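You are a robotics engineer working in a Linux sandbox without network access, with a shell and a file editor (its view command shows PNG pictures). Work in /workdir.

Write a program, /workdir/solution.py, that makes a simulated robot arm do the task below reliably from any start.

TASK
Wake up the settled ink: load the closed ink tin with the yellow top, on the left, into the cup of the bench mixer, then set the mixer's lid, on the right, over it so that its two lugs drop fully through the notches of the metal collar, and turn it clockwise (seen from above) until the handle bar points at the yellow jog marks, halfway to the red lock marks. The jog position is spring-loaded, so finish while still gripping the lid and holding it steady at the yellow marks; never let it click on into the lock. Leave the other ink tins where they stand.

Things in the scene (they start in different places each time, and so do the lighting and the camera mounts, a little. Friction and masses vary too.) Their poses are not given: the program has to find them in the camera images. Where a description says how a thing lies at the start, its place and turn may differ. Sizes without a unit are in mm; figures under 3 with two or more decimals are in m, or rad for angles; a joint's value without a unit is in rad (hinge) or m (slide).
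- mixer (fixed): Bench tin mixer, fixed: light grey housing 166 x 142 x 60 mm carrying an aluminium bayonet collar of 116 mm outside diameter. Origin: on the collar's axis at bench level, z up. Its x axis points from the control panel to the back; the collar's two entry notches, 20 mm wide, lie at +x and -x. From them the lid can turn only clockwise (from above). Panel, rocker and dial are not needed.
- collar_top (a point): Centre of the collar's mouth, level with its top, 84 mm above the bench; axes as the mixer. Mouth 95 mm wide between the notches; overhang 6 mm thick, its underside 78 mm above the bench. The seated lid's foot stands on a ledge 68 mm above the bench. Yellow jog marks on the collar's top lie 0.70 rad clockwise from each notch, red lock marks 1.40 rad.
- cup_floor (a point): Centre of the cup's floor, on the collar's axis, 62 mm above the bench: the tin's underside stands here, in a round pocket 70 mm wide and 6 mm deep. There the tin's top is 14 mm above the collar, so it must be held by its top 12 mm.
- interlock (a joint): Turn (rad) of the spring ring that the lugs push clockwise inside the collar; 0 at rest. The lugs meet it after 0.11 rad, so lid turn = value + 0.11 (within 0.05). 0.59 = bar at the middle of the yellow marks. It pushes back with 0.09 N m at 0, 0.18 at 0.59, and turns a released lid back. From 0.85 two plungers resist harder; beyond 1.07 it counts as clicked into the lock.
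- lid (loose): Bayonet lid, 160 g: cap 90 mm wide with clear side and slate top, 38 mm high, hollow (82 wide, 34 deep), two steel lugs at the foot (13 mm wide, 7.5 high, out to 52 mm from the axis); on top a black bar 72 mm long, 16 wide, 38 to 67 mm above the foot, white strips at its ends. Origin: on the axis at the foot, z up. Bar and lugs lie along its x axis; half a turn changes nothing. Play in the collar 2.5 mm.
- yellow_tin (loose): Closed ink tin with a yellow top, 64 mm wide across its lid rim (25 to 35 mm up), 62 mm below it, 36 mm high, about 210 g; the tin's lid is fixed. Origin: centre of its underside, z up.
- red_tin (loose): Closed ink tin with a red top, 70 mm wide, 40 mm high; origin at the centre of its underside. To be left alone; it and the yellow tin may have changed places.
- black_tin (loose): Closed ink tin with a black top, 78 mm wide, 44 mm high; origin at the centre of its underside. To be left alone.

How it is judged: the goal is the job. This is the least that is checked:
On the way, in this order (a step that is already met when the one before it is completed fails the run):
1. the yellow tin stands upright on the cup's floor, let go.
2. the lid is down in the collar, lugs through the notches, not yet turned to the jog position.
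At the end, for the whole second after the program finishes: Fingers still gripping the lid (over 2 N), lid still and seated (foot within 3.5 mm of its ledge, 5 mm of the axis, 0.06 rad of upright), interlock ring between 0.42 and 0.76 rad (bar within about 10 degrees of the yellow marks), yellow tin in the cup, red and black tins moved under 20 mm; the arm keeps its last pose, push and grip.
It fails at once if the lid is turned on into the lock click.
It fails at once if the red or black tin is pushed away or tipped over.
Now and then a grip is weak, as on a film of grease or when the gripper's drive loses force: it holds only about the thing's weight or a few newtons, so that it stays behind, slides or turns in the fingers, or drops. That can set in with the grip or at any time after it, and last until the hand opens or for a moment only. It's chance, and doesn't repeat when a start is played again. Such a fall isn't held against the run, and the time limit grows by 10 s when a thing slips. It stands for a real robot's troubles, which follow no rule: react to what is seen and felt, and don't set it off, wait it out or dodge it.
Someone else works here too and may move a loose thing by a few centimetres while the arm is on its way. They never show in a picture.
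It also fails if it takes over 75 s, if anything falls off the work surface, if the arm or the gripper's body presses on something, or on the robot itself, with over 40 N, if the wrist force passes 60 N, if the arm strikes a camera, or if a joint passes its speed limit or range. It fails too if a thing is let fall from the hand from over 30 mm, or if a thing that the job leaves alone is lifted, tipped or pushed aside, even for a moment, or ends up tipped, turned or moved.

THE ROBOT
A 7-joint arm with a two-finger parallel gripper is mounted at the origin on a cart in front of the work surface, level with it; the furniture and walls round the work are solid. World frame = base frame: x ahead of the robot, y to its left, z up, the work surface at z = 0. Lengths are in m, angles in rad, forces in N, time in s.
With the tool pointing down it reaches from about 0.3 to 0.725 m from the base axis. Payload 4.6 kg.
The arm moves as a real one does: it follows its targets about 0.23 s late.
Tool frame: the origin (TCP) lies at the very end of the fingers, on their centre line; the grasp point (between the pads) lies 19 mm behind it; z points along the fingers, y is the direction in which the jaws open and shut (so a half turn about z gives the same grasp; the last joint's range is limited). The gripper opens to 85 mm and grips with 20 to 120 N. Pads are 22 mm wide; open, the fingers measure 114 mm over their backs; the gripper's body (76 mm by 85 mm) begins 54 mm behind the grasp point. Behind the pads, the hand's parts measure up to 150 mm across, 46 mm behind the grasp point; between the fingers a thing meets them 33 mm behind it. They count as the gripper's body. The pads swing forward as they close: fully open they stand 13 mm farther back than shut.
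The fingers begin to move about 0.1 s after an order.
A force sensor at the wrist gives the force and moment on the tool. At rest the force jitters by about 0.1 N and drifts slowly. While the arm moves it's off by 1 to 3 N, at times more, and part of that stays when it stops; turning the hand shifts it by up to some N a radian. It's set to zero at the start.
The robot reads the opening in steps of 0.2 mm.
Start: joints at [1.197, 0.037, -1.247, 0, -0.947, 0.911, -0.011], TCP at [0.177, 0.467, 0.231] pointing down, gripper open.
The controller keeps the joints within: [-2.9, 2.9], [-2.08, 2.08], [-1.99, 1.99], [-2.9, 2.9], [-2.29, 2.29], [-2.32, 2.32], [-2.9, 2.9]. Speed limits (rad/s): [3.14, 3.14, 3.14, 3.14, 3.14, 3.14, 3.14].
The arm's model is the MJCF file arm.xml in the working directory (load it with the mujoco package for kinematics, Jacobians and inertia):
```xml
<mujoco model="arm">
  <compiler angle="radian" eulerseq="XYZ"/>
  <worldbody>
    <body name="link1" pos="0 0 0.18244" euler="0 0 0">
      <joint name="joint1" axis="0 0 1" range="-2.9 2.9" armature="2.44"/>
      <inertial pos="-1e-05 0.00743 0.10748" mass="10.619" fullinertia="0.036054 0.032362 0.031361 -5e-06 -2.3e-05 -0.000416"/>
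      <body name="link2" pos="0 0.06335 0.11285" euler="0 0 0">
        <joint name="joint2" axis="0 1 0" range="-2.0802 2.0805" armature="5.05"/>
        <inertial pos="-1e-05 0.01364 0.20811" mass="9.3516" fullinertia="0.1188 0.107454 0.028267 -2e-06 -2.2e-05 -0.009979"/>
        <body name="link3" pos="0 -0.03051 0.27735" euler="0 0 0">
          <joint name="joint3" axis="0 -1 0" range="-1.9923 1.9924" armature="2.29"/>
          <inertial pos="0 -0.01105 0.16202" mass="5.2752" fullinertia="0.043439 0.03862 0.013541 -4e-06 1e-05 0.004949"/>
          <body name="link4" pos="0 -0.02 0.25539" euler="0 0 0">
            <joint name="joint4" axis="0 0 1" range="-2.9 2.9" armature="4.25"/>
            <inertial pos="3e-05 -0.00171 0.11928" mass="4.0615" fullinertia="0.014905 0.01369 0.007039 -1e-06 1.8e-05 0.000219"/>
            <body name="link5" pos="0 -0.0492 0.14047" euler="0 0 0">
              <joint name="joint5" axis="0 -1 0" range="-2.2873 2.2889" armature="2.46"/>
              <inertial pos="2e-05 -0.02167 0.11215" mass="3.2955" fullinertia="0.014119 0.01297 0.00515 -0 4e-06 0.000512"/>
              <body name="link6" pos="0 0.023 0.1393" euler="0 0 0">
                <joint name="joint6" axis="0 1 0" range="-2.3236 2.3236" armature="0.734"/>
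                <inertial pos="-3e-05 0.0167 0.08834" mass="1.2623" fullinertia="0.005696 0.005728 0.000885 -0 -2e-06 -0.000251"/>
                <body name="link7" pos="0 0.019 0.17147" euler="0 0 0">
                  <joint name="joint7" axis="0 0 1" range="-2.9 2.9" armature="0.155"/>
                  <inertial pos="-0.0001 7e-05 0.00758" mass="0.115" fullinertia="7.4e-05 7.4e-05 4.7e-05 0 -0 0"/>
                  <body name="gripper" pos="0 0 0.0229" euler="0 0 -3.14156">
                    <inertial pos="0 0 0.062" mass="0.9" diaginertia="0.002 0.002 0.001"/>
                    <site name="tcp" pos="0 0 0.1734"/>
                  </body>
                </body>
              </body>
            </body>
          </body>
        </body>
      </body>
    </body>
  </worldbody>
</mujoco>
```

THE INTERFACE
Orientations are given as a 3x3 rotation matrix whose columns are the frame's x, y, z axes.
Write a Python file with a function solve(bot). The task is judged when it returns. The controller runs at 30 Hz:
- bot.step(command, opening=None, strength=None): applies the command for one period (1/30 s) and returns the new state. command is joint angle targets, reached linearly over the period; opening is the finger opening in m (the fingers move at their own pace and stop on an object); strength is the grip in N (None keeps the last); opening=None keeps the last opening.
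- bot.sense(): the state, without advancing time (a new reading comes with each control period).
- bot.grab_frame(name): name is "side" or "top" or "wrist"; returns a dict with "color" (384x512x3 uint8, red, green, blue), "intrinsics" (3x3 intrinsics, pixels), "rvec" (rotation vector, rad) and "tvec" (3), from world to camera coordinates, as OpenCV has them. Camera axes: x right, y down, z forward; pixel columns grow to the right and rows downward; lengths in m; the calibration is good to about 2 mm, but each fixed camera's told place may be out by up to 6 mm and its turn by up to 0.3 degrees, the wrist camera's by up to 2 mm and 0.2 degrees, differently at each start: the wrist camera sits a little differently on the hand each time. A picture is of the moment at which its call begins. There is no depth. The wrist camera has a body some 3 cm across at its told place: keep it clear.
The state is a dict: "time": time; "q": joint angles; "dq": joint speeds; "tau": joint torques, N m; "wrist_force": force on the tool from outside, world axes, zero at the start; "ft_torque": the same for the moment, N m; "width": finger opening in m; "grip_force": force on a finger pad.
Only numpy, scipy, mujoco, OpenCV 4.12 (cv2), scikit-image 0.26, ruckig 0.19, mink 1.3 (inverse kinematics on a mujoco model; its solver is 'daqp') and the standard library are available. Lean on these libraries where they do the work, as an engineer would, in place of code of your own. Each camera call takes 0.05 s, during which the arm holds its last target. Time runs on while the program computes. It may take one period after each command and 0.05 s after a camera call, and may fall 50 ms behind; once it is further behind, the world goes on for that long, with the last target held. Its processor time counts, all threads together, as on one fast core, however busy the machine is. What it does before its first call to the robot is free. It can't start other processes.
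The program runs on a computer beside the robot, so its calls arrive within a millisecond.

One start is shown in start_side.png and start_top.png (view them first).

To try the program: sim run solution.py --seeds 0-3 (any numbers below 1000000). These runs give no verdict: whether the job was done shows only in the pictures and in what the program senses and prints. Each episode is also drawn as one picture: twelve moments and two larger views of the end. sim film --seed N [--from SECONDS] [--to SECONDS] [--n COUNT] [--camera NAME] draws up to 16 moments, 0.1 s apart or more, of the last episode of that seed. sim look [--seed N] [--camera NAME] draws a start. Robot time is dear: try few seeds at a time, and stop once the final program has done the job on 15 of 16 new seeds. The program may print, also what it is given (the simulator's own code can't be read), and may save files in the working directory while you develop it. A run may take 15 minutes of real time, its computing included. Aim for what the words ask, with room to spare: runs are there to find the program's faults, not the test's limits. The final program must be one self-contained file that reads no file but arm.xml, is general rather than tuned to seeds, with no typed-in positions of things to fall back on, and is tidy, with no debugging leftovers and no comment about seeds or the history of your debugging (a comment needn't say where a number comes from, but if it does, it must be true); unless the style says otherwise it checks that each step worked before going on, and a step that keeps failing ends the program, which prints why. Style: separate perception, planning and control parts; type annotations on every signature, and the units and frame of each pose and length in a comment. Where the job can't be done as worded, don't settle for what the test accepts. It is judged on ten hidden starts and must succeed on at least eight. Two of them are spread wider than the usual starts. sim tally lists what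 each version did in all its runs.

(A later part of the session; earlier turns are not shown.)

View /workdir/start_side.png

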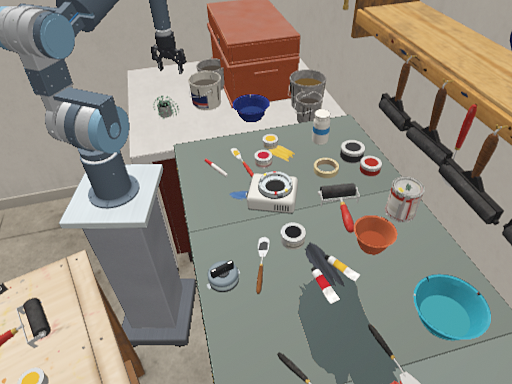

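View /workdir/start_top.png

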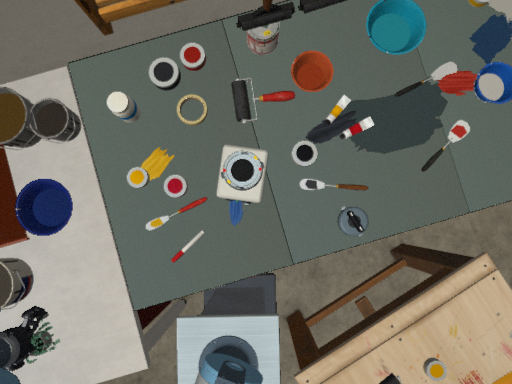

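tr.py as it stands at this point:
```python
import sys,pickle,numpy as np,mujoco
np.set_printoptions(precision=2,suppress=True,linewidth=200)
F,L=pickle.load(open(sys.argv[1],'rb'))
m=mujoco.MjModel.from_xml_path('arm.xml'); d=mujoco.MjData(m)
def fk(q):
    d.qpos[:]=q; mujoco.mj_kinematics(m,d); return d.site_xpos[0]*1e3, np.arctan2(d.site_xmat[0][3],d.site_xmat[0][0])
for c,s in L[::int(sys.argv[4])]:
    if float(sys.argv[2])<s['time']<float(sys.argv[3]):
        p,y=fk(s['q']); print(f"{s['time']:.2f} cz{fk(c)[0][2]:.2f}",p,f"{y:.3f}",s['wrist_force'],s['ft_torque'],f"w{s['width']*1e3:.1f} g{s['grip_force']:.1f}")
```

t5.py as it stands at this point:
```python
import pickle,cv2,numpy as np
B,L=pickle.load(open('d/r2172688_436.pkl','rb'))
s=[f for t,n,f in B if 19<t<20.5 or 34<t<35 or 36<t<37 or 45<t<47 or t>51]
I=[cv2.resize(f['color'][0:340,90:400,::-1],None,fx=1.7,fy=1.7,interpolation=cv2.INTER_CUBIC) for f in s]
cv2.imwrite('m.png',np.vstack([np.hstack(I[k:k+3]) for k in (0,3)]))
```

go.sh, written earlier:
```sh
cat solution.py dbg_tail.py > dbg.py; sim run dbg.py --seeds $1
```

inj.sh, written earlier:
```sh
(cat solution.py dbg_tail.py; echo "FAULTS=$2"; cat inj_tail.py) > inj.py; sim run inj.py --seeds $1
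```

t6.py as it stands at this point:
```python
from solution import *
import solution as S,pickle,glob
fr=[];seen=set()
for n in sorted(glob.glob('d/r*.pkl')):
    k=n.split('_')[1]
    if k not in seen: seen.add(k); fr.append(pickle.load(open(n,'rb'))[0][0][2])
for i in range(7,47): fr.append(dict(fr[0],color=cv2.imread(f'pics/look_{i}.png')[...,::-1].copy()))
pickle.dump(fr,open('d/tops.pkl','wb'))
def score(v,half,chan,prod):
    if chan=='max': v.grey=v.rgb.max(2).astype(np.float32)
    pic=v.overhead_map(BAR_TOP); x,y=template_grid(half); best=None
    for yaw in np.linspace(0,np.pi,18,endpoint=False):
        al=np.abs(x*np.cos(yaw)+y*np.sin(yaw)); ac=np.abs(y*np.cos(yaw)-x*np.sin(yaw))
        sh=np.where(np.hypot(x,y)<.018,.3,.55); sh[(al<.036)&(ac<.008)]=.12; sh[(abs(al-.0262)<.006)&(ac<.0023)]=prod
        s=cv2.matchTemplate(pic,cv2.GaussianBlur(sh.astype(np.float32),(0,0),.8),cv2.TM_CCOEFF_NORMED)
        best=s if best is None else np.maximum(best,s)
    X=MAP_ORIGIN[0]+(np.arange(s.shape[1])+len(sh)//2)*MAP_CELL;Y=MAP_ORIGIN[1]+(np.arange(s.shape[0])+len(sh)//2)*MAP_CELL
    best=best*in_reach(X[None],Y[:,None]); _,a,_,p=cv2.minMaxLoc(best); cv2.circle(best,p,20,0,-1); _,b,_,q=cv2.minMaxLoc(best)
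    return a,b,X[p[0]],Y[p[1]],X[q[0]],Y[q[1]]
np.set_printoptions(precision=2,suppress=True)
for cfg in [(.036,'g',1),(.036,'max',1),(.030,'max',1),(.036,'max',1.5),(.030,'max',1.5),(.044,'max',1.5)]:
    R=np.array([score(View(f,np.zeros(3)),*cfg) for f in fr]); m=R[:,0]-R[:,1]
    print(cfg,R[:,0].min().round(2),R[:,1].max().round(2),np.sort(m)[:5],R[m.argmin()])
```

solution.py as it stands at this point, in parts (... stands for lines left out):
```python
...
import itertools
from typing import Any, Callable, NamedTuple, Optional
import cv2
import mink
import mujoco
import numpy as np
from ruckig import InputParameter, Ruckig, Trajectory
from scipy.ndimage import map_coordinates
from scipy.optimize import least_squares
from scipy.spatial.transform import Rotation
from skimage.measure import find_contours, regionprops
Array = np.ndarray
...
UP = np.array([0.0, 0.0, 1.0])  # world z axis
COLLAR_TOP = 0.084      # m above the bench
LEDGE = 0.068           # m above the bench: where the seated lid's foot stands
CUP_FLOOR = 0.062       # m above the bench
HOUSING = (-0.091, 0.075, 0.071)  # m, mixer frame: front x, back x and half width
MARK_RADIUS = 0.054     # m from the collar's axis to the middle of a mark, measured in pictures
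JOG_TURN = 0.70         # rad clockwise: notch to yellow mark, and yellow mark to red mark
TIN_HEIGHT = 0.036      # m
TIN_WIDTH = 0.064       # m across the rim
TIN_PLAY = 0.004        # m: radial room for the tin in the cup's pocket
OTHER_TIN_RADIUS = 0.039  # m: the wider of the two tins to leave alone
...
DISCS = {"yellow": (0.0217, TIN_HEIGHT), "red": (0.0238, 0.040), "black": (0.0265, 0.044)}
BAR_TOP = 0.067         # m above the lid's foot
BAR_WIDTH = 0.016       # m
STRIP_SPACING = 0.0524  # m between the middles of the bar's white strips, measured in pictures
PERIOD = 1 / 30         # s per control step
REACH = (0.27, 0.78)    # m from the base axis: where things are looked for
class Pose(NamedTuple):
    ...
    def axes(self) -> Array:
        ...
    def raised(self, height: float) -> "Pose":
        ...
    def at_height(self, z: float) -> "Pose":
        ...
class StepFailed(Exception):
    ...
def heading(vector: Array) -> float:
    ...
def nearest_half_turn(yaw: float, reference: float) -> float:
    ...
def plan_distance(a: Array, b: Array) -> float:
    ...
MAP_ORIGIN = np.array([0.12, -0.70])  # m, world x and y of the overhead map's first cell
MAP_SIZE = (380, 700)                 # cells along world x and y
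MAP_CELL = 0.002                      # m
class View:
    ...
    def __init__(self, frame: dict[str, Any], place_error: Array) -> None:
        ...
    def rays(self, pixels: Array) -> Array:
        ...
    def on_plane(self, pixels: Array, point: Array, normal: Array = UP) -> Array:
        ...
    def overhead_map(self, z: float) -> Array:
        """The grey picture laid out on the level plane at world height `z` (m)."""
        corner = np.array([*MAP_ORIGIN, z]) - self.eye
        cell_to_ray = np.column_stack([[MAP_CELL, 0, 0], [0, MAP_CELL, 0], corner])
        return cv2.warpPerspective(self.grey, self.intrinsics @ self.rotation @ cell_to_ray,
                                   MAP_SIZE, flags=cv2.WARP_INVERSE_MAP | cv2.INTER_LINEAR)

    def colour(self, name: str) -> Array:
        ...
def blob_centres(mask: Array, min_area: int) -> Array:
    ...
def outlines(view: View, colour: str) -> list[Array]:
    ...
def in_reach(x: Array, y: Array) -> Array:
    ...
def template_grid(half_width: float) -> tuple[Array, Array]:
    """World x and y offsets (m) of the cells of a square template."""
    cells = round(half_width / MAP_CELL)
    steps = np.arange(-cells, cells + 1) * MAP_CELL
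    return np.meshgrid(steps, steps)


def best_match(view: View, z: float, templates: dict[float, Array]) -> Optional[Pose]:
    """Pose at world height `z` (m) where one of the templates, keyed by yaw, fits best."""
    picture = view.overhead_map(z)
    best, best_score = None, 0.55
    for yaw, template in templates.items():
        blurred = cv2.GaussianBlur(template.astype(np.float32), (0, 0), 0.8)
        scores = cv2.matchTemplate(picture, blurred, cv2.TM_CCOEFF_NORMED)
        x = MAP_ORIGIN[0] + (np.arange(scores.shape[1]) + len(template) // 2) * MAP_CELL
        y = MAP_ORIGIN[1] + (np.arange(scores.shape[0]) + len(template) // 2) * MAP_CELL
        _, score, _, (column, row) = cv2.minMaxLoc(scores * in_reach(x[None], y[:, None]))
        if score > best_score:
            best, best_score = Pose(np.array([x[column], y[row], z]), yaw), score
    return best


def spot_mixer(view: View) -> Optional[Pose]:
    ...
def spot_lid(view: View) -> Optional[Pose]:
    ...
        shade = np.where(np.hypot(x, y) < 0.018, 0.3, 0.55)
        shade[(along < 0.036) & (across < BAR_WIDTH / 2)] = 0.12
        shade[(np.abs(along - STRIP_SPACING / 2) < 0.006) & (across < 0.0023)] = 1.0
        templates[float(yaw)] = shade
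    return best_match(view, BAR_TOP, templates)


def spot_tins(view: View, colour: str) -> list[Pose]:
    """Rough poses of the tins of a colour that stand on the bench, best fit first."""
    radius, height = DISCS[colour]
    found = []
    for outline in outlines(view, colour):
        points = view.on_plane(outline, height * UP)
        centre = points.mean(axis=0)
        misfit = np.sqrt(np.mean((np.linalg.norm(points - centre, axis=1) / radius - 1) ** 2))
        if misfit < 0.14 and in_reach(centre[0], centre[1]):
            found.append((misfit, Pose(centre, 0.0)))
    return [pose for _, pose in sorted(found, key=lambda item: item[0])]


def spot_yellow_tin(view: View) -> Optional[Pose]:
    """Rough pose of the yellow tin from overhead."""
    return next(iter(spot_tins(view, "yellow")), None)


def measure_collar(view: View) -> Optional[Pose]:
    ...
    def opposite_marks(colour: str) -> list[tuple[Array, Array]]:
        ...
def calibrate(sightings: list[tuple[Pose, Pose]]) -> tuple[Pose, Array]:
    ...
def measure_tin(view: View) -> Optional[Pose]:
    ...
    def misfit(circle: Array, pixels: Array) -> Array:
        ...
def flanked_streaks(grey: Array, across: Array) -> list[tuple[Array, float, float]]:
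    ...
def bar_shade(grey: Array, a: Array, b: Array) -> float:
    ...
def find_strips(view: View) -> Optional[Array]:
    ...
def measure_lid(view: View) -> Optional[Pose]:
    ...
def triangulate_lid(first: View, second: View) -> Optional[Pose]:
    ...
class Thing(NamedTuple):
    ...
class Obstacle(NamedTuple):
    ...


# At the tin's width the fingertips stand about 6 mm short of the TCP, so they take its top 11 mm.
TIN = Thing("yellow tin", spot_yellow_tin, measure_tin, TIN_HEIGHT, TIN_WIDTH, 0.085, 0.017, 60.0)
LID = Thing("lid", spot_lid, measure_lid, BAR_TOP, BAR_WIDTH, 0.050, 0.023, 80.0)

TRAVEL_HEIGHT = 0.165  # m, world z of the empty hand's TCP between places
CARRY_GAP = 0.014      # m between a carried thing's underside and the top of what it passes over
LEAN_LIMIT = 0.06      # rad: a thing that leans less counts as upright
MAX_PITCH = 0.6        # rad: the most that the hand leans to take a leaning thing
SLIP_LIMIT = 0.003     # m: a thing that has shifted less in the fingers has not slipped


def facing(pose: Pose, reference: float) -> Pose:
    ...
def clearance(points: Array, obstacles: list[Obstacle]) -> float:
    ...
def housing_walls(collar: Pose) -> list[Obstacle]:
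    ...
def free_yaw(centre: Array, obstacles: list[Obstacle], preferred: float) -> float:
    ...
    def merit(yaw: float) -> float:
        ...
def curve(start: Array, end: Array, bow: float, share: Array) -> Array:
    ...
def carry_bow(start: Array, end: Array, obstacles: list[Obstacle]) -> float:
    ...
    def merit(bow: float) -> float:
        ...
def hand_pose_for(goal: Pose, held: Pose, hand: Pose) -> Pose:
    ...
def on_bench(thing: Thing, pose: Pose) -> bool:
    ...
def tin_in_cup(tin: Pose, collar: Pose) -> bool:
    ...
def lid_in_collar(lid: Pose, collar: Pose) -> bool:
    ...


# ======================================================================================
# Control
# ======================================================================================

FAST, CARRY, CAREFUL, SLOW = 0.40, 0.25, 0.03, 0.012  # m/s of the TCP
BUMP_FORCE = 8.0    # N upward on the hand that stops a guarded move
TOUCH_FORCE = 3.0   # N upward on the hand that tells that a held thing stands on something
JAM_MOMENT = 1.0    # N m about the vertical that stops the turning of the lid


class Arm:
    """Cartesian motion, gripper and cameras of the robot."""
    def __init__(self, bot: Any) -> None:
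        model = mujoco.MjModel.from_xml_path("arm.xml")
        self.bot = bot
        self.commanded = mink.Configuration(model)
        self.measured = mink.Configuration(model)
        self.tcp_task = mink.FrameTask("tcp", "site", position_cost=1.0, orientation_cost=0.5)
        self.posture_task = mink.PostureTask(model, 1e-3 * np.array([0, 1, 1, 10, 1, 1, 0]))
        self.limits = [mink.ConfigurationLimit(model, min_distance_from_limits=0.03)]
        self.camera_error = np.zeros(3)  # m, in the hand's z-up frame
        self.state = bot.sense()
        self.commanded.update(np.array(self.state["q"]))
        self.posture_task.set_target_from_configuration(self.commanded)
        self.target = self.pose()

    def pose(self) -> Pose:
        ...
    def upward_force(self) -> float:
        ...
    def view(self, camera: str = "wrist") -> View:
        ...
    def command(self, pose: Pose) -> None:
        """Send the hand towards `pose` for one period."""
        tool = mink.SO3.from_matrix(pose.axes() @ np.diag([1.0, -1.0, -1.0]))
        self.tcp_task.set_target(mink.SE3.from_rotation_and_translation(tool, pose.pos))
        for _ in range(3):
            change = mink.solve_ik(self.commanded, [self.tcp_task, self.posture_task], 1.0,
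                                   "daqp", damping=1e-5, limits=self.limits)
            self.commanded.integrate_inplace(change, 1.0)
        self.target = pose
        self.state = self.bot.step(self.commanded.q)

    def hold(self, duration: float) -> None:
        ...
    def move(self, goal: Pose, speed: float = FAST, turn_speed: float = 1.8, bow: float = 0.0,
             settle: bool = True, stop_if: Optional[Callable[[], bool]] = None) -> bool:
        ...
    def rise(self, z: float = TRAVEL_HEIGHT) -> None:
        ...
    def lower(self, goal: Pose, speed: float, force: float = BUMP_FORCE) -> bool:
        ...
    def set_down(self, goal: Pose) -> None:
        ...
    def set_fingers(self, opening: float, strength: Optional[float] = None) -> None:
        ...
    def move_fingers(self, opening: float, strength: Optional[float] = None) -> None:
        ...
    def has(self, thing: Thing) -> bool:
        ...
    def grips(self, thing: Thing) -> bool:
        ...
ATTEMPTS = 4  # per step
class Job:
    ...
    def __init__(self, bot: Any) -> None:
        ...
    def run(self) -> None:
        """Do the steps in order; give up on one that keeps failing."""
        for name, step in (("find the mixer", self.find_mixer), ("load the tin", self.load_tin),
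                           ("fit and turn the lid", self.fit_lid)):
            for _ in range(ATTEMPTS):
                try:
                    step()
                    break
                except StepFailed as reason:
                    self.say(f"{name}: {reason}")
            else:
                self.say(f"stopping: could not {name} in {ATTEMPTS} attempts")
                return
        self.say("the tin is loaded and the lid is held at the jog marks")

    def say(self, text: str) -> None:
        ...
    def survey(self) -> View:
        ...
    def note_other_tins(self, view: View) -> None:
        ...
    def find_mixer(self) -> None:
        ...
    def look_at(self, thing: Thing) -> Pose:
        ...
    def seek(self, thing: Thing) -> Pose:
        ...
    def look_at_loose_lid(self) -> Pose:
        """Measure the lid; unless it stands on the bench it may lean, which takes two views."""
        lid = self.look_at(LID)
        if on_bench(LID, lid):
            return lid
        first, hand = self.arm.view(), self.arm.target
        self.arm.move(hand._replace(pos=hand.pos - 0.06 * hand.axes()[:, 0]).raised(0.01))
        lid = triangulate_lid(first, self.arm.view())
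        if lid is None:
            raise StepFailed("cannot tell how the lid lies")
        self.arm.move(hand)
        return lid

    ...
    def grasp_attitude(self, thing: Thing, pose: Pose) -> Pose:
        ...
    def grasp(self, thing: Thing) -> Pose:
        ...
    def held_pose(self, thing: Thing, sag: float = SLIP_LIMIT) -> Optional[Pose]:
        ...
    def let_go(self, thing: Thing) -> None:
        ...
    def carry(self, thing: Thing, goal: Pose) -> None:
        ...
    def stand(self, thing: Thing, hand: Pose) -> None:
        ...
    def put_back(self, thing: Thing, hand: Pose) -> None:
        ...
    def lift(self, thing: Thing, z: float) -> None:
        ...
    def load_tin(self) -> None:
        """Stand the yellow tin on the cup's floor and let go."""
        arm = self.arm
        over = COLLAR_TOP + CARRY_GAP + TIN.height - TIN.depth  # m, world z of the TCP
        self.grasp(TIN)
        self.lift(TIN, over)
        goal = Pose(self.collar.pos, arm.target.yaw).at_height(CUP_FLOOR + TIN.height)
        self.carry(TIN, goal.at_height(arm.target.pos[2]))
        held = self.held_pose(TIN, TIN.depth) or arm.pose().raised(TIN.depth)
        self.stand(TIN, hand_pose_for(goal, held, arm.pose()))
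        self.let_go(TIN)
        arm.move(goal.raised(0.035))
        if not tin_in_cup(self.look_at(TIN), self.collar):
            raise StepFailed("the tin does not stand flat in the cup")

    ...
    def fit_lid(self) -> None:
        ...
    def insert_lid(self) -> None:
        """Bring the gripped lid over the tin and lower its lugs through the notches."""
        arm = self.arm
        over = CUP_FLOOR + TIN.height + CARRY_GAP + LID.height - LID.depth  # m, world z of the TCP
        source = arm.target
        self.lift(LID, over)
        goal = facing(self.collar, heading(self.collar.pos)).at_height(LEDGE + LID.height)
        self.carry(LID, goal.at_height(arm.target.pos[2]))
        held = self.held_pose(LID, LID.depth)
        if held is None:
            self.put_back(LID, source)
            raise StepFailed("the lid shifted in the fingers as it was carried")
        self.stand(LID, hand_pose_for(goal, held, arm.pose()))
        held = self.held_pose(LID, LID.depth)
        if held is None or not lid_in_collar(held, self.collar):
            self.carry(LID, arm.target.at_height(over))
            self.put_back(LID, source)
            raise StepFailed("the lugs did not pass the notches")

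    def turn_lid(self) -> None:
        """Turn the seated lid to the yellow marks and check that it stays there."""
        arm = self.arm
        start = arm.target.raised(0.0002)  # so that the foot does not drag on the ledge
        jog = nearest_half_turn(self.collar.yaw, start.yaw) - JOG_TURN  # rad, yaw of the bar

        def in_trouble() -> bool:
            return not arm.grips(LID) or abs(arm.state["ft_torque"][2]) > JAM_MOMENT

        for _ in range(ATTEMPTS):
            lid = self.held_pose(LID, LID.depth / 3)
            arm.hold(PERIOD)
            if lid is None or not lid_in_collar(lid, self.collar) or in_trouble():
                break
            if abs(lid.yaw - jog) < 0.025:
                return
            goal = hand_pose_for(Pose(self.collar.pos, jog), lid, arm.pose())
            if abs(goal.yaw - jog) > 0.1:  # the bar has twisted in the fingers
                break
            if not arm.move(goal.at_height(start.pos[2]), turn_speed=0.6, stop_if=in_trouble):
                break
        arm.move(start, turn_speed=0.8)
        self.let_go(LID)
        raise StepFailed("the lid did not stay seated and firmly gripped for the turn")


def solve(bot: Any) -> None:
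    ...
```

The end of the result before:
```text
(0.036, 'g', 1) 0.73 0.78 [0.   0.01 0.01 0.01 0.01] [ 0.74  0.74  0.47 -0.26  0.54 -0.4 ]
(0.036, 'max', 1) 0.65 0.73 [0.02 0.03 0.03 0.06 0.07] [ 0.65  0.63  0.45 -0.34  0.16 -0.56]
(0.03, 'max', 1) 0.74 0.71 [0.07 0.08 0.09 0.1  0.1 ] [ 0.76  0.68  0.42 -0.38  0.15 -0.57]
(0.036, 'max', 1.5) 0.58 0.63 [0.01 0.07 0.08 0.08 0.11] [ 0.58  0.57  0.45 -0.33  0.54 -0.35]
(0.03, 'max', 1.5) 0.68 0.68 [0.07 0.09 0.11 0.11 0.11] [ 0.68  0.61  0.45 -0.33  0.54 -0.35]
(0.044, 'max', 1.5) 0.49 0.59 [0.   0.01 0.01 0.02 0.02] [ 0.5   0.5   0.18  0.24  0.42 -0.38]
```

```bash
cd /workdir; python - <<'E'
s=open('t6.py').read()
s=s.replace("    pic=v.overhead_map(BAR_TOP);","    if isinstance(chan,tuple): v.grey=v.rgb.max(2).astype(np.float32)\n    hp=(lambda a:a-cv2.GaussianBlur(a,(0,0),chan[0])) if isinstance(chan,tuple) else (lambda a:a)\n    pic=hp(v.overhead_map(BAR_TOP));")
s=s.replace("cv2.GaussianBlur(sh.astype(np.float32),(0,0),.8)","hp(cv2.GaussianBlur(sh.astype(np.float32),(0,0),.8))")
s=s[:s.index('for cfg in')]+"for cfg in [(.036,(1.5,),1),(.036,(2.5,),1),(.036,(4,),1),(.032,(2.5,),1),(.032,(1.5,),1),(.032,(2.5,),1.3)]:"+s[s.index('\n    R=np.array([score'):]
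open('t7.py','w').write(s)
E
python t7.py
```

```text
(0.036, (1.5,), 1) 0.4 0.59 [0.   0.   0.01 0.01 0.01] [ 0.47  0.47  0.44 -0.36  0.39 -0.34]
(0.036, (2.5,), 1) 0.43 0.57 [0.01 0.02 0.02 0.02 0.03] [ 0.43  0.43  0.42 -0.38  0.4  -0.09]
(0.036, (4,), 1) 0.44 0.53 [0.   0.   0.01 0.05 0.05] [ 0.44  0.44  0.45 -0.34  0.54 -0.35]
(0.032, (2.5,), 1) 0.46 0.58 [0.   0.   0.   0.   0.01] [ 0.53  0.53  0.5  -0.36  0.42 -0.34]
(0.032, (1.5,), 1) 0.43 0.6 [0.   0.   0.   0.   0.01] [ 0.54  0.54  0.49 -0.11  0.49 -0.16]
(0.032, (2.5,), 1.3) 0.47 0.59 [0.   0.   0.01 0.01 0.01] [ 0.47  0.47  0.42 -0.38  0.54 -0.34]
```

```bash
cd /workdir; cat > t8.py <<'E'
from solution import *
import pickle
fr=pickle.load(open('d/tops.pkl','rb'))
def score(v,k,half,mode):
    mx,mn=v.rgb.max(2).astype(np.float32),v.rgb.min(2).astype(np.float32)
    v.grey=mx+k*(mx-mn); pic=v.overhead_map(BAR_TOP); x,y=template_grid(half); best=None
    v.grey=mn; w=v.overhead_map(BAR_TOP); th=cv2.dilate(cv2.morphologyEx(w,cv2.MORPH_TOPHAT,np.ones((5,5),np.uint8)),np.ones((3,3),np.uint8)); h=len(x)//2
    for yaw in np.linspace(0,np.pi,18,endpoint=False):
        al=np.abs(x*np.cos(yaw)+y*np.sin(yaw)); ac=np.abs(y*np.cos(yaw)-x*np.sin(yaw))
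        sh=np.where(np.hypot(x,y)<.018,.3,.55); sh[(al<.036)&(ac<.008)]=.12; sh[(abs(al-.0262)<.006)&(ac<.0023)]=1
        s=cv2.matchTemplate(pic,cv2.GaussianBlur(sh.astype(np.float32),(0,0),.8),cv2.TM_CCOEFF_NORMED)
        if mode:
            d=np.round(13.1*np.array([np.sin(yaw),np.cos(yaw)])).astype(int)
            s=s*np.clip(np.minimum(np.roll(th,d,(0,1)),np.roll(th,-d,(0,1)))[h:-h,h:-h]/mode,0,1)
        best=s if best is None else np.maximum(best,s)
    X=MAP_ORIGIN[0]+(np.arange(s.shape[1])+h)*MAP_CELL;Y=MAP_ORIGIN[1]+(np.arange(s.shape[0])+h)*MAP_CELL
    best=best*in_reach(X[None],Y[:,None]); _,a,_,p=cv2.minMaxLoc(best); cv2.circle(best,p,20,0,-1); _,b,_,q=cv2.minMaxLoc(best)
    return a,b,X[p[0]],Y[p[1]],X[q[0]],Y[q[1]]
np.set_printoptions(precision=2,suppress=True)
for cfg in [(1,.03,0),(0,.03,50),(0,.032,50),(0,.032,70)]:
    R=np.array([score(View(f,np.zeros(3)),*cfg) for f in fr]); m=R[:,0]-R[:,1]
    print(cfg,R[:,0].min().round(2),R[:,1].max().round(2),np.sort(m)[:5],R[m.argmin()])
E
python t8.py
```

```text
(1, 0.03, 0) 0.74 0.71 [0.09 0.1  0.1  0.11 0.11] [ 0.74  0.65  0.39 -0.44  0.24 -0.25]
(0, 0.03, 50) 0.72 0.47 [0.26 0.29 0.31 0.32 0.35] [ 0.72  0.46  0.42 -0.39  0.23  0.64]
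(0, 0.032, 50) 0.7 0.49 [0.27 0.27 0.31 0.33 0.34] [ 0.71  0.44  0.42 -0.39  0.23  0.64]
(0, 0.032, 70) 0.7 0.44 [0.27 0.28 0.33 0.38 0.4 ] [ 0.71  0.43  0.41 -0.39  0.24  0.64]
```

```bash
cd /workdir; cat > ed3.py <<'E'
s=open('solution.py').read()
def rep(a,b):
    global s
    assert s.count(a)==1,(s.count(a),a); s=s.replace(a,b)
def between(a,b,new):
    global s
    i=s.index(a); j=s.index(b,i); s=s[:i]+new+s[j:]
rep('"""The grey picture laid out','"""The picture laid out')
rep('cv2.warpPerspective(self.grey,','cv2.warpPerspective(self.rgb,')
between('def best_match','def spot_tins','''def match_scores(overhead: Array, template: Array) -> Array:
    """How well the template, centred on each cell of an overhead map, fits its brightness."""
    blurred = cv2.GaussianBlur(template.astype(np.float32), (0, 0), 0.8)
    brightness = overhead.max(axis=2).astype(np.float32)
    return np.pad(cv2.matchTemplate(brightness, blurred, cv2.TM_CCOEFF_NORMED), len(template) // 2)


def best_pose(scores: dict[float, Array], z: float) -> Optional[Pose]:
    """The best pose in reach at world height `z` (m), from maps of scores keyed by yaw (rad)."""
    x, y = MAP_ORIGIN[:, None, None] + np.indices(MAP_SIZE[::-1])[::-1] * MAP_CELL  # m, world
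    stack = np.array(list(scores.values())) * in_reach(x, y)
    turn, row, column = np.unravel_index(stack.argmax(), stack.shape)
    if stack[turn, row, column] < 0.5:
        return None
    return Pose(np.array([x[row, column], y[row, column], z]), list(scores)[turn])


def spot_mixer(view: View) -> Optional[Pose]:
    """Rough place of the mixer from overhead: a dark cup in a wide, bright surround."""
    radius = np.hypot(*template_grid(0.060))
    return best_pose({0.0: match_scores(view.overhead_map(LEDGE), radius > 0.034)}, LEDGE)


def spot_lid(view: View) -> Optional[Pose]:
    """Rough pose of the lid from overhead: a black bar on a slate top, white at both ends."""
    overhead = view.overhead_map(BAR_TOP)
    specks = cv2.morphologyEx(overhead.min(axis=2), cv2.MORPH_TOPHAT, np.ones((5, 5), np.uint8))
    white = np.minimum(cv2.dilate(specks, np.ones((3, 3), np.uint8)) / np.float32(50), 1)
    x, y = template_grid(0.030)
    scores = {}
    for yaw in np.linspace(0, np.pi, 18, endpoint=False):
        along = np.abs(x * np.cos(yaw) + y * np.sin(yaw))   # m, lid frame
        across = np.abs(y * np.cos(yaw) - x * np.sin(yaw))  # m, lid frame
        shade = np.where(np.hypot(x, y) < 0.018, 0.3, 0.55)
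        shade[across < BAR_WIDTH / 2] = 0.12
        shade[(np.abs(along - STRIP_SPACING / 2) < 0.006) & (across < 0.0023)] = 1.0
        shift = [round(STRIP_SPACING / 2 / MAP_CELL * part) for part in (np.sin(yaw), np.cos(yaw))]
        ends = np.minimum(np.roll(white, shift, (0, 1)), np.roll(white, np.negative(shift), (0, 1)))
        scores[float(yaw)] = ends * match_scores(overhead, shade)
    return best_pose(scores, BAR_TOP)


''')
rep("CARRY_GAP = 0.014      # m between a carried thing's underside and the top of what it passes over",
    "CARRY_GAP = 0.004      # m by which the TCP clears a carried thing that has dropped on the mixer")
rep("over = COLLAR_TOP + CARRY_GAP + TIN.height - TIN.depth ","over = COLLAR_TOP + TIN.height + CARRY_GAP ")
rep("over = CUP_FLOOR + TIN.height + CARRY_GAP + LID.height - LID.depth ","over = CUP_FLOOR + TIN.height + LID.height + CARRY_GAP ")
between('        self.stand(LID, hand_pose_for','    def turn_lid','''        seat = hand_pose_for(goal, held, arm.pose())
        self.stand(LID, seat)
        if arm.pose().pos[2] > seat.pos[2] + 0.002:
            self.let_go(LID)
            raise StepFailed("the lid stopped above its ledge")
        if not on_bench(LID, source.raised(LID.depth)):
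            self.let_go(LID)
            raise StepFailed("the lid was picked up leaning, so it must settle and be taken anew")

''')
between('        """Measure the lid; unless','            return lid','''        """Measure the lid; off the bench and the ledge it may lean, which takes two views."""
        lid = self.look_at(LID)
        if on_bench(LID, lid) or lid_in_collar(lid, self.collar):
''')
open('solution.py','w').write(s)
E
grep -q "def best_pose" solution.py || python ed3.py; cat > t9.py <<'E'
from solution import *
import pickle,time
np.set_printoptions(precision=3,suppress=True)
R=[]
for f in pickle.load(open('d/tops.pkl','rb')):
    v=View(f,np.zeros(3)); t=time.time(); l=spot_lid(v); t=time.time()-t; m=spot_mixer(v); y=spot_tins(v,'yellow')
    s=match_scores(v.overhead_map(LEDGE),np.hypot(*template_grid(.06))>.034); _,a,_,p=cv2.minMaxLoc(s); cv2.circle(s,p,25,0,-1)
    mf=sorted(np.sqrt(np.mean((np.linalg.norm(p-p.mean(0),axis=1)/.0217-1)**2)) for p in (v.on_plane(o,.036*UP) for o in outlines(v,'yellow')) if in_reach(*p.mean(0)[:2]))
    if not y: print('no tin',len(R),mf); cv2.imwrite('m.png',cv2.resize(v.rgb[100:260,60:260,::-1],None,fx=4,fy=4)); continue
    R.append([*l.pos[:2],*m.pos[:2],*y[0].pos[:2],len(y),len(spot_tins(v,'red')),len(spot_tins(v,'black')),a,s.max(),mf[0],mf[1],t])
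R=np.array(R);print(len(R),R.min(0),R.max(0),sep='\n')
E
python t9.py
```

```text
54
[ 0.338 -0.458  0.428 -0.196  0.485  0.038  1.     0.     0.     0.872
  0.584  0.022  0.325  0.162]
[ 0.492 -0.148  0.646  0.076  0.669  0.319  1.     1.     1.     0.934
  0.625  0.061  0.399  0.216]
```

```bash
cd /workdir; cat > t10.py <<'E'
from solution import *
import pickle
np.set_printoptions(precision=3,suppress=True)
I=[]
for i,f in enumerate(pickle.load(open('d/tops.pkl','rb'))):
    v=View(f,np.zeros(3))
    for c in('red','black'):
        if not spot_tins(v,c):
            r,h=DISCS[c]
            print(i,c,sorted((round(np.sqrt(np.mean((np.linalg.norm(p-p.mean(0),axis=1)/r-1)**2)),3),p.mean(0)[:2].round(2).tolist()) for p in (v.on_plane(o,h*UP) for o in outlines(v,c)))[:2])
E
python t10.py
```

```text
2 red [(np.float64(0.052), [0.69, 0.37]), (np.float64(0.069), [0.96, 0.1])]
9 black [(np.float64(0.061), [0.76, -0.25]), (np.float64(0.109), [0.97, 0.1])]
27 red [(np.float64(0.051), [0.96, 0.07]), (np.float64(0.076), [0.79, 0.38])]
28 red [(np.float64(0.045), [0.95, 0.07]), (np.float64(0.072), [0.74, 0.37])]
48 red [(np.float64(0.042), [0.93, 0.07]), (np.float64(0.093), [0.73, 0.36])]
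53 black [(np.float64(0.091), [0.88, 0.15]), (np.float64(0.139), [0.92, 0.06])]
```

```bash
cd /workdir; cat > ed4.py <<'E'
s=open('solution.py').read()
def rep(a,b):
    global s
    assert s.count(a)==1,(s.count(a),a); s=s.replace(a,b)
rep("if misfit < 0.14 and in_reach(centre[0], centre[1]):","if misfit < 0.18:")
rep('next(iter(spot_tins(view, "yellow")), None)','next((tin for tin in spot_tins(view, "yellow") if in_reach(*tin.pos[:2])), None)')
rep("min_distance_from_limits=0.03)]",'min_distance_from_limits=0.03),\n                       mink.VelocityLimit(model, {f"joint{n}": JOINT_SPEED for n in range(1, 8)})]')
rep("self.posture_task], 1.0,","self.posture_task], PERIOD / 3,")
rep("integrate_inplace(change, 1.0)","integrate_inplace(change, PERIOD / 3)")
rep("BUMP_FORCE = 8.0","JOINT_SPEED = 2.7   # rad/s: the most that a joint is told to move at\nBUMP_FORCE = 8.0")
open('solution.py','w').write(s)
E
grep -q JOINT_SPEED solution.py || python ed4.py; bash go.sh 200-207 > o.txt; grep -B1 "held at the jog" o.txt | grep measure; grep -v "measure_.*\] y\|Pose\|drawn\|printed" o.txt; bash inj.sh 14 "[('lid',0.115)]" | tail -28
```

```text
      48.5 measure_lid [ 502.8 -102.8  135.3] y-0.925 p0.000 | hand [ 503.  -102.6  111.9] -0.927 w14.5 g78 fz-1.5 mz0.18
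      37.1 measure_lid [ 630.2 -134.3  134.8] y-0.643 p0.000 | hand [ 630.5 -134.7  112. ] -0.645 w14.5 g79 fz4.0 mz0.21
      36.8 measure_lid [458.7 -64.3 135.3] y-0.573 p0.000 | hand [458.8 -64.4 112.5] -0.574 w14.5 g78 fz-0.7 mz0.20
      43.9 measure_lid [606.2 -58.5 134.5] y-0.888 p0.000 | hand [606.9 -59.2 112.1] -0.892 w14.5 g79 fz6.1 mz0.30
      35.6 measure_lid [587.8 -28.3 135.2] y-0.891 p0.000 | hand [588.2 -28.7 112.1] -0.896 w14.5 g79 fz6.1 mz0.26
      35.3 measure_lid [ 497.8 -128.1  135.5] y-0.920 p0.000 | hand [ 497.9 -128.2  116.4] -0.922 w14.0 g84 fz5.8 mz0.28
      37.0 measure_lid [ 570.4 -166.5  135.2] y-0.824 p0.000 | hand [ 570.2 -166.4  112. ] -0.831 w14.5 g79 fz5.4 mz0.26
      35.2 measure_lid [ 531.4 -108.1  135.2] y-0.650 p0.000 | hand [ 531.7 -108.1  112.3] -0.653 w14.5 g79 fz4.4 mz0.26
seed 200: ran (49.87 s, 0.27 s of it while the program computed)
  peaks (forces smoothed over 0.04 s; joint_speed as a share of its limit): {'wrist_N': 20.83, 'joint_speed': 0.57}
    [40.0 s] fit and turn the lid: the lid did not stay seated and firmly gripped for the turn
    [48.6 s] the tin is loaded and the lid is held at the jog marks
    d/r2187091_351.pkl
seed 201: ran (38.47 s, 0.27 s of it while the program computed)
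  peaks (forces smoothed over 0.04 s; joint_speed as a share of its limit): {'wrist_N': 23.51, 'joint_speed': 0.57}
    [37.2 s] the tin is loaded and the lid is held at the jog marks
    d/r2186975_242.pkl
seed 202: ran (38.13 s, 0.27 s of it while the program computed)
  peaks (forces smoothed over 0.04 s; joint_speed as a share of its limit): {'wrist_N': 20.55, 'joint_speed': 0.57}
    [36.8 s] the tin is loaded and the lid is held at the jog marks
    d/r2186957_629.pkl
seed 203: ran (45.28 s, 0.26 s of it while the program computed)
  peaks (forces smoothed over 0.04 s; joint_speed as a share of its limit): {'wrist_N': 22.93, 'joint_speed': 0.57}; upsets: ['yellow_tin was moved 23 mm at 7.1 s']
    [28.9 s] fit and turn the lid: the lid slipped out of the fingers
    [44.0 s] the tin is loaded and the lid is held at the jog marks
    d/r2187219_105.pkl
seed 204: ran (36.98 s, 0.21 s of it while the program computed)
  peaks (forces smoothed over 0.04 s; joint_speed as a share of its limit): {'wrist_N': 20.32, 'joint_speed': 0.57}
    [35.7 s] the tin is loaded and the lid is held at the jog marks
    d/r2187310_264.pkl
seed 205: ran (36.67 s, 0.23 s of it while the program computed)
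  peaks (forces smoothed over 0.04 s; joint_speed as a share of its limit): {'wrist_N': 21.02, 'joint_speed': 0.57}; upsets: ['yellow_tin was moved 21 mm at 7.1 s']
    [35.4 s] the tin is loaded and the lid is held at the jog marks
    d/r2187420_101.pkl
seed 206: ran (38.33 s, 0.23 s of it while the program computed)
  peaks (forces smoothed over 0.04 s; joint_speed as a share of its limit): {'wrist_N': 20.38, 'joint_speed': 0.57}; upsets: ['yellow_tin was moved 22 mm at 7.3 s']
    [37.0 s] the tin is loaded and the lid is held at the jog marks
    d/r2187451_423.pkl
seed 207: ran (36.63 s, 0.23 s of it while the program computed)
  peaks (forces smoothed over 0.04 s; joint_speed as a share of its limit): {'wrist_N': 20.89, 'joint_speed': 0.57}; upsets: ['yellow_tin was moved 16 mm at 2.1 s']
    [35.3 s] the tin is loaded and the lid is held at the jog marks
    d/r2187570_911.pkl
8 run
seed 14: ran (36.24 s, 0.71 s of it while the program computed)
  peaks (forces smoothed over 0.04 s; joint_speed as a share of its limit): {'wrist_N': 19.16, 'joint_speed': 0.68}
  printed:
      7.8 measure_tin [671.8 246.6  34. ] y2.856 p0.007 | hand [668.3 253.  165.1] -0.634 w85.0 g0 fz-0.3 mz0.01
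      9.2 measure_tin [672.  246.4  35.9] y2.242 p0.004 | hand [671.9 246.7  51.6] -0.634 w85.0 g0 fz-0.1 mz0.01
      10.7 measure_tin [672.  246.3  36.2] y2.893 p0.004 | hand [672.  246.4  19.5] -0.634 w85.0 g0 fz0.0 mz0.00
      12.6 measure_tin [671.7 246.2 139.5] y2.181 p0.006 | hand [671.8 246.4 123.3] -0.634 w61.4 g65 fz-2.3 mz0.02
      14.9 measure_tin [565.5 -81.3 140.1] y2.322 p0.007 | hand [565.6 -81.1 124. ] -0.634 w61.4 g65 fz-2.4 mz0.01
      20.2 measure_tin [565.4 -81.9  97.7] y2.339 p0.009 | hand [565.3 -82.  132.3] -0.634 w85.0 g0 fz-0.3 mz0.01
      22.5 measure_lid [ 487.  -253.7   67.9] y0.428 p0.000 | hand [ 484.  -247.8  165. ] 0.349 w85.0 g0 fz0.2 mz-0.01
      23.8 measure_lid [ 486.4 -254.2   67. ] y0.424 p0.000 | hand [ 487.1 -253.7   82.7] 0.427 w50.0 g0 fz-0.1 mz-0.00
      25.5 measure_lid [ 486.7 -254.3   67.9] y0.428 p0.000 | hand [ 486.4 -254.2   44.7] 0.424 w50.0 g0 fz-0.1 mz-0.01
      27.4 measure_lid [ 486.1 -254.4  191. ] y0.426 p0.000 | hand [ 486.3 -254.2  168.4] 0.424 w14.5 g78 fz-2.4 mz-0.02
    INJECT lid 28.175
    [29.6 s] fit and turn the lid: the lid slipped out of the fingers
      30.2 measure_lid None | hand [564.8 -82.5 165.2] 0.246 w85.0 g0 fz0.1 mz-0.00
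      31.5 measure_lid None | hand [564.7 -83.  254.6] 0.246 w85.0 g0 fz-0.2 mz-0.00
    [34.3 s] fit and turn the lid: the lid is nowhere to be seen top side up
    [34.3 s] fit and turn the lid: the lid is nowhere to be seen top side up
    [34.3 s] fit and turn the lid: the lid is nowhere to be seen top side up
    [34.3 s] stopping: could not fit and turn the lid in 4 attempts
    Pose(pos=array([ 0.5653, -0.0819,  0.084 ]), yaw=0.24493932015708564, pitch=0.0) [-0.0017 -0.0005  0.0003]
    d/r2187977_436.pkl
seed 14 drawn, picture: /workdir/pics/film_27_14.png
1 run
```

```bash
cd /workdir; sed -n '/^seed 205: /,/pkl/p' o.txt | tail -9; sed -n '/^seed 200: /,/pkl/p' o.txt | tail -14; python tr.py d/r2187420_101.pkl 25.5 35.4 10; python tr.py d/r2187091_351.pkl 35.5 40 5; cat > t5.py <<'E'
import pickle,cv2,numpy as np
A,_=pickle.load(open('d/r2187977_436.pkl','rb'));B,L=pickle.load(open('d/r2187420_101.pkl','rb'))
s=[f for t,n,f in A if t>30][:3]+[B[k][2] for k in (-4,-3,-1)]
I=[f['color'][...,::-1] for f in s]
cv2.imwrite('m.png',np.vstack([np.hstack(I[k:k+3]) for k in (0,3)]))
E
python t5.py
```

View /workdir/m.png

```text
      23.3 measure_lid [ 440.2 -402.9   67.5] y-1.280 p0.000 | hand [ 440.1 -403.    82.6] -1.278 w50.0 g0 fz0.4 mz0.03
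      25.0 measure_lid [ 440.1 -403.    67.4] y-1.277 p0.000 | hand [ 440.1 -403.    44.5] -1.280 w50.0 g0 fz-0.1 mz0.04
      26.9 measure_lid [ 440.1 -403.   191.7] y-1.279 p0.000 | hand [ 440.1 -402.9  168.3] -1.280 w14.5 g78 fz-1.3 mz0.04
      29.0 measure_lid [ 497.5 -128.7  188.2] y-0.228 p0.000 | hand [ 497.6 -128.7  169. ] -0.227 w14.0 g83 fz-1.5 mz0.04
      33.2 measure_lid [ 497.8 -128.2  135.6] y-0.224 p0.000 | hand [ 497.9 -128.2  116.4] -0.224 w14.0 g85 fz5.7 mz0.05
      35.3 measure_lid [ 497.8 -128.1  135.5] y-0.920 p0.000 | hand [ 497.9 -128.2  116.4] -0.922 w14.0 g84 fz5.8 mz0.28
    [35.4 s] the tin is loaded and the lid is held at the jog marks
    Pose(pos=array([ 0.4977, -0.1281,  0.084 ]), yaw=-0.22474017974630778, pitch=0.0) [0.0006 0.0009 0.0006]
    d/r2187420_101.pkl
      25.3 measure_lid [ 388.1 -268.1   67.6] y-2.213 p0.000 | hand [ 388.3 -268.    82.7] -2.214 w50.0 g0 fz-0.1 mz-0.01
      27.0 measure_lid [ 388.2 -268.    68. ] y-2.210 p0.000 | hand [ 388.2 -268.    44.7] -2.213 w50.0 g0 fz-0.2 mz-0.01
      28.9 measure_lid [ 388.2 -267.5  191.3] y-2.214 p0.000 | hand [ 388.1 -268.1  168.5] -2.213 w14.5 g78 fz-1.9 mz-0.01
      31.2 measure_lid [ 502.  -103.   191.6] y-0.229 p0.000 | hand [ 502.8 -102.9  169. ] -0.230 w14.5 g78 fz-1.6 mz-0.00
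      35.7 measure_lid [ 503.  -102.7  134.8] y-0.229 p0.000 | hand [ 503.7 -102.7  112.2] -0.230 w14.5 g79 fz3.0 mz0.03
    [40.0 s] fit and turn the lid: the lid did not stay seated and firmly gripped for the turn
      41.0 measure_lid [ 503.1 -102.7  134.8] y-0.225 p0.000 | hand [ 503.7 -102.6  164.5] -0.230 w85.0 g0 fz-0.5 mz-0.01
      41.6 measure_lid [ 503.1 -102.6  134.5] y-0.223 p0.000 | hand [ 503.2 -102.6  169.3] -0.225 w50.0 g0 fz-0.4 mz0.00
      44.0 measure_lid [ 503.2 -102.9  135.6] y-0.229 p0.000 | hand [ 503.1 -102.7  112.1] -0.223 w50.0 g0 fz-0.1 mz-0.01
      46.3 measure_lid [ 503.2 -103.   135.3] y-0.224 p0.000 | hand [ 503.1 -102.7  111.8] -0.223 w14.5 g79 fz5.4 mz-0.01
      48.5 measure_lid [ 502.8 -102.8  135.3] y-0.925 p0.000 | hand [ 503.  -102.6  111.9] -0.927 w14.5 g78 fz-1.5 mz0.18
    [48.6 s] the tin is loaded and the lid is held at the jog marks
    Pose(pos=array([ 0.5029, -0.1027,  0.084 ]), yaw=-0.22900287036821643, pitch=0.0) [-0.0005  0.0006 -0.0006]
    d/r2187091_351.pkl
25.53 cz44.00 [ 440.22 -403.15   44.25] -1.280 [-3.47  1.67 13.25] [0.34 0.45 0.05] w14.5 g78.8
25.87 cz72.69 [ 439.91 -402.86   46.92] -1.280 [-1.42  0.21 -2.37] [0.01 0.01 0.03] w14.5 g78.0
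26.20 cz152.30 [ 440.76 -403.65  103.45] -1.280 [-0.92 -0.06 -1.13] [0.   0.01 0.04] w14.5 g78.0
26.53 cz169.00 [ 440.72 -403.54  159.49] -1.280 [-1.76  0.03 -0.75] [-0.    0.01  0.04] w14.5 g78.0
26.87 cz169.00 [ 440.11 -402.88  168.  ] -1.280 [-1.53  0.15 -1.31] [0.01 0.02 0.05] w14.5 g78.0
27.25 cz169.00 [ 440.71 -400.36  169.65] -1.270 [-1.17 -0.39 -1.09] [-0.04  0.04  0.04] w14.5 g78.0
27.58 cz169.00 [ 451.51 -351.97  169.53] -1.085 [-1.92  0.34 -0.93] [-0.02  0.02  0.04] w14.5 g78.0
27.92 cz169.00 [ 468.38 -273.61  169.64] -0.785 [-0.87 -0.29  0.35] [0.01 0.02 0.03] w14.5 g78.0
28.25 cz169.00 [ 485.34 -192.47  169.53] -0.473 [-1.7  -0.49 -2.3 ] [0.01 0.01 0.03] w15.5 g26.8
28.58 cz169.00 [ 496.21 -137.08  169.34] -0.260 [-0.76  0.53 -1.14] [0.06 0.   0.02] w14.0 g83.4
28.92 cz169.00 [ 497.54 -129.    169.03] -0.228 [-1.19 -0.26 -1.45] [0.01 0.01 0.04] w14.0 g83.4
29.30 cz152.00 [ 497.42 -128.15  166.58] -0.225 [-1.03 -0.75 -0.87] [0.   0.02 0.02] w14.0 g83.4
29.63 cz140.84 [ 497.5  -128.08  145.58] -0.224 [-1.07 -0.79 -1.63] [-0.    0.01  0.02] w14.0 g83.5
29.97 cz140.79 [ 497.79 -128.14  141.3 ] -0.224 [-0.66 -0.77 -1.44] [-0.01  0.01  0.05] w14.0 g83.5
30.30 cz136.91 [ 497.78 -128.15  139.3 ] -0.224 [-0.72 -0.78 -1.08] [-0.    0.01  0.03] w14.0 g83.5
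30.63 cz132.91 [ 497.77 -128.14  135.51] -0.224 [-1.01 -0.7  -0.88] [-0.    0.02  0.04] w14.0 g83.5
30.97 cz128.91 [ 497.77 -128.14  131.52] -0.224 [-0.9  -0.81 -0.97] [0.   0.02 0.02] w14.0 g83.5
31.30 cz124.91 [ 497.76 -128.19  127.53] -0.224 [-0.86 -0.53 -1.11] [-0.    0.01  0.03] w14.0 g83.5
31.63 cz120.91 [ 497.76 -128.19  123.53] -0.224 [-0.88 -0.61 -1.04] [0.   0.02 0.03] w14.0 g83.5
31.97 cz117.34 [ 497.76 -128.18  119.53] -0.224 [-0.57 -0.68 -1.31] [0.   0.03 0.02] w14.0 g83.5
32.30 cz117.10 [ 497.76 -128.18  117.55] -0.224 [-0.91 -0.56 -1.55] [-0.01  0.02  0.03] w14.0 g83.5
32.63 cz116.10 [ 497.76 -128.19  116.74] -0.224 [-0.77 -0.24 -1.56] [-0.01  0.01  0.03] w14.0 g83.5
32.97 cz116.45 [ 497.88 -128.22  116.43] -0.224 [-2.3  -0.43  3.76] [0.14 0.18 0.05] w14.0 g84.3
33.35 cz116.45 [ 497.88 -128.23  116.42] -0.224 [-2.03 -0.66  5.71] [0.12 0.22 0.05] w14.0 g84.5
33.68 cz116.50 [ 497.89 -128.22  116.42] -0.281 [-1.32  0.32  5.03] [0.16 0.06 0.09] w14.0 g84.4
34.02 cz116.56 [ 497.89 -128.23  116.42] -0.459 [-1.75 -0.79  4.95] [-0.05  0.18  0.21] w14.0 g84.5
34.35 cz116.61 [ 497.89 -128.22  116.42] -0.657 [-2.32 -0.47  5.13] [-0.11  0.23  0.25] w14.0 g84.5
34.68 cz116.65 [ 497.88 -128.23  116.42] -0.850 [-2.66 -1.    5.71] [-0.13  0.26  0.26] w14.0 g84.5
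35.02 cz116.65 [ 497.88 -128.23  116.41] -0.917 [-2.67 -1.11  5.37] [-0.14  0.28  0.27] w14.0 g84.5
35.67 cz112.27 [ 503.74 -102.68  112.24] -0.230 [-1.43  0.22  2.96] [0.1  0.19 0.03] w14.5 g78.7
35.88 cz112.27 [ 503.74 -102.66  112.24] -0.230 [-1.24  0.57  2.9 ] [0.14 0.19 0.03] w14.5 g78.7
36.05 cz112.30 [ 503.75 -102.6   112.22] -0.252 [-0.78  0.87  3.15] [0.29 0.12 0.06] w14.5 g78.7
36.22 cz112.33 [ 503.75 -102.59  112.22] -0.318 [-0.08  0.51  2.3 ] [0.27 0.1  0.04] w14.5 g78.6
36.38 cz112.36 [ 503.74 -102.61  112.22] -0.408 [-2.   -1.44  4.14] [-0.16  0.35  0.17] w14.5 g78.9
36.55 cz112.39 [ 503.75 -102.62  112.22] -0.505 [-2.73 -2.25  4.26] [-0.26  0.36  0.2 ] w14.5 g78.9
36.72 cz112.42 [ 503.74 -102.61  112.22] -0.604 [-1.47 -1.64  4.27] [-0.29  0.38  0.21] w14.5 g78.9
36.88 cz112.44 [ 503.73 -102.62  112.22] -0.703 [-2.83 -2.42  4.41] [-0.33  0.47  0.21] w14.5 g78.9
37.05 cz112.47 [ 503.73 -102.62  112.22] -0.803 [-2.72 -2.18  5.27] [-0.34  0.56  0.23] w14.5 g78.9
37.22 cz112.47 [ 503.73 -102.61  112.21] -0.881 [-2.92 -1.58  3.29] [-0.4   0.55  0.23] w14.5 g78.8
37.38 cz112.47 [ 503.71 -102.68  112.19] -0.915 [-2.25 -1.72  0.4 ] [-0.38  0.46  0.17] w16.0 g9.6
37.55 cz112.47 [ 503.66 -102.88  112.18] -0.925 [-2.11 -1.29  0.5 ] [-0.26  0.45  0.17] w16.2 g9.0
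37.72 cz112.47 [ 503.58 -102.97  112.19] -0.928 [-1.19 -0.91 -0.38] [-0.17  0.3   0.17] w16.2 g9.0
37.88 cz112.47 [ 503.53 -103.01  112.18] -0.927 [-0.82 -0.58 -0.4 ] [-0.15  0.25  0.16] w16.2 g8.4
38.05 cz112.47 [ 503.52 -103.01  112.19] -0.880 [-0.04 -0.06 -0.73] [-0.13  0.2   0.15] w16.2 g7.7
38.22 cz112.47 [ 503.52 -103.02  112.19] -0.780 [-0.37 -0.84 -0.15] [-0.16  0.16  0.13] w16.2 g7.8
38.38 cz112.47 [ 503.52 -103.02  112.18] -0.657 [-0.33  0.17 -1.25] [-0.11  0.13  0.11] w15.8 g8.8
38.55 cz112.47 [ 503.52 -103.01  112.19] -0.526 [-0.74  0.46 -0.5 ] [-0.05  0.07  0.09] w15.8 g8.8
38.72 cz112.47 [ 503.52 -103.01  112.19] -0.395 [-0.21  0.5  -0.99] [0.02 0.02 0.08] w15.8 g8.8
38.88 cz112.47 [ 503.54 -103.02  112.19] -0.293 [ 0.41  0.46 -0.92] [ 0.05 -0.07 -0.02] w15.8 g8.8
39.05 cz112.47 [ 503.57 -103.02  112.23] -0.249 [-0.09  0.24 -0.38] [ 0.03 -0.03 -0.02] w15.8 g8.8
39.22 cz112.47 [ 503.7  -102.9   112.34] -0.236 [-0.16  0.49 -1.14] [ 0.01 -0.04 -0.01] w15.8 g8.8
39.38 cz112.47 [ 503.76 -102.73  112.39] -0.231 [ 0.02  0.5  -1.01] [-0.   -0.03 -0.02] w15.8 g8.8
39.55 cz112.47 [ 503.76 -102.64  112.41] -0.230 [-0.28  0.15 -0.95] [-0.02 -0.02 -0.01] w15.8 g8.8
39.72 cz112.47 [ 503.73 -102.6   112.45] -0.230 [-0.07  0.43 -0.06] [ 0.01  0.   -0.02] w39.1 g0.0
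39.88 cz112.47 [ 503.72 -102.59  112.44] -0.230 [ 0.06  0.35 -0.01] [ 0.01 -0.01 -0.02] w50.0 g0.0
```

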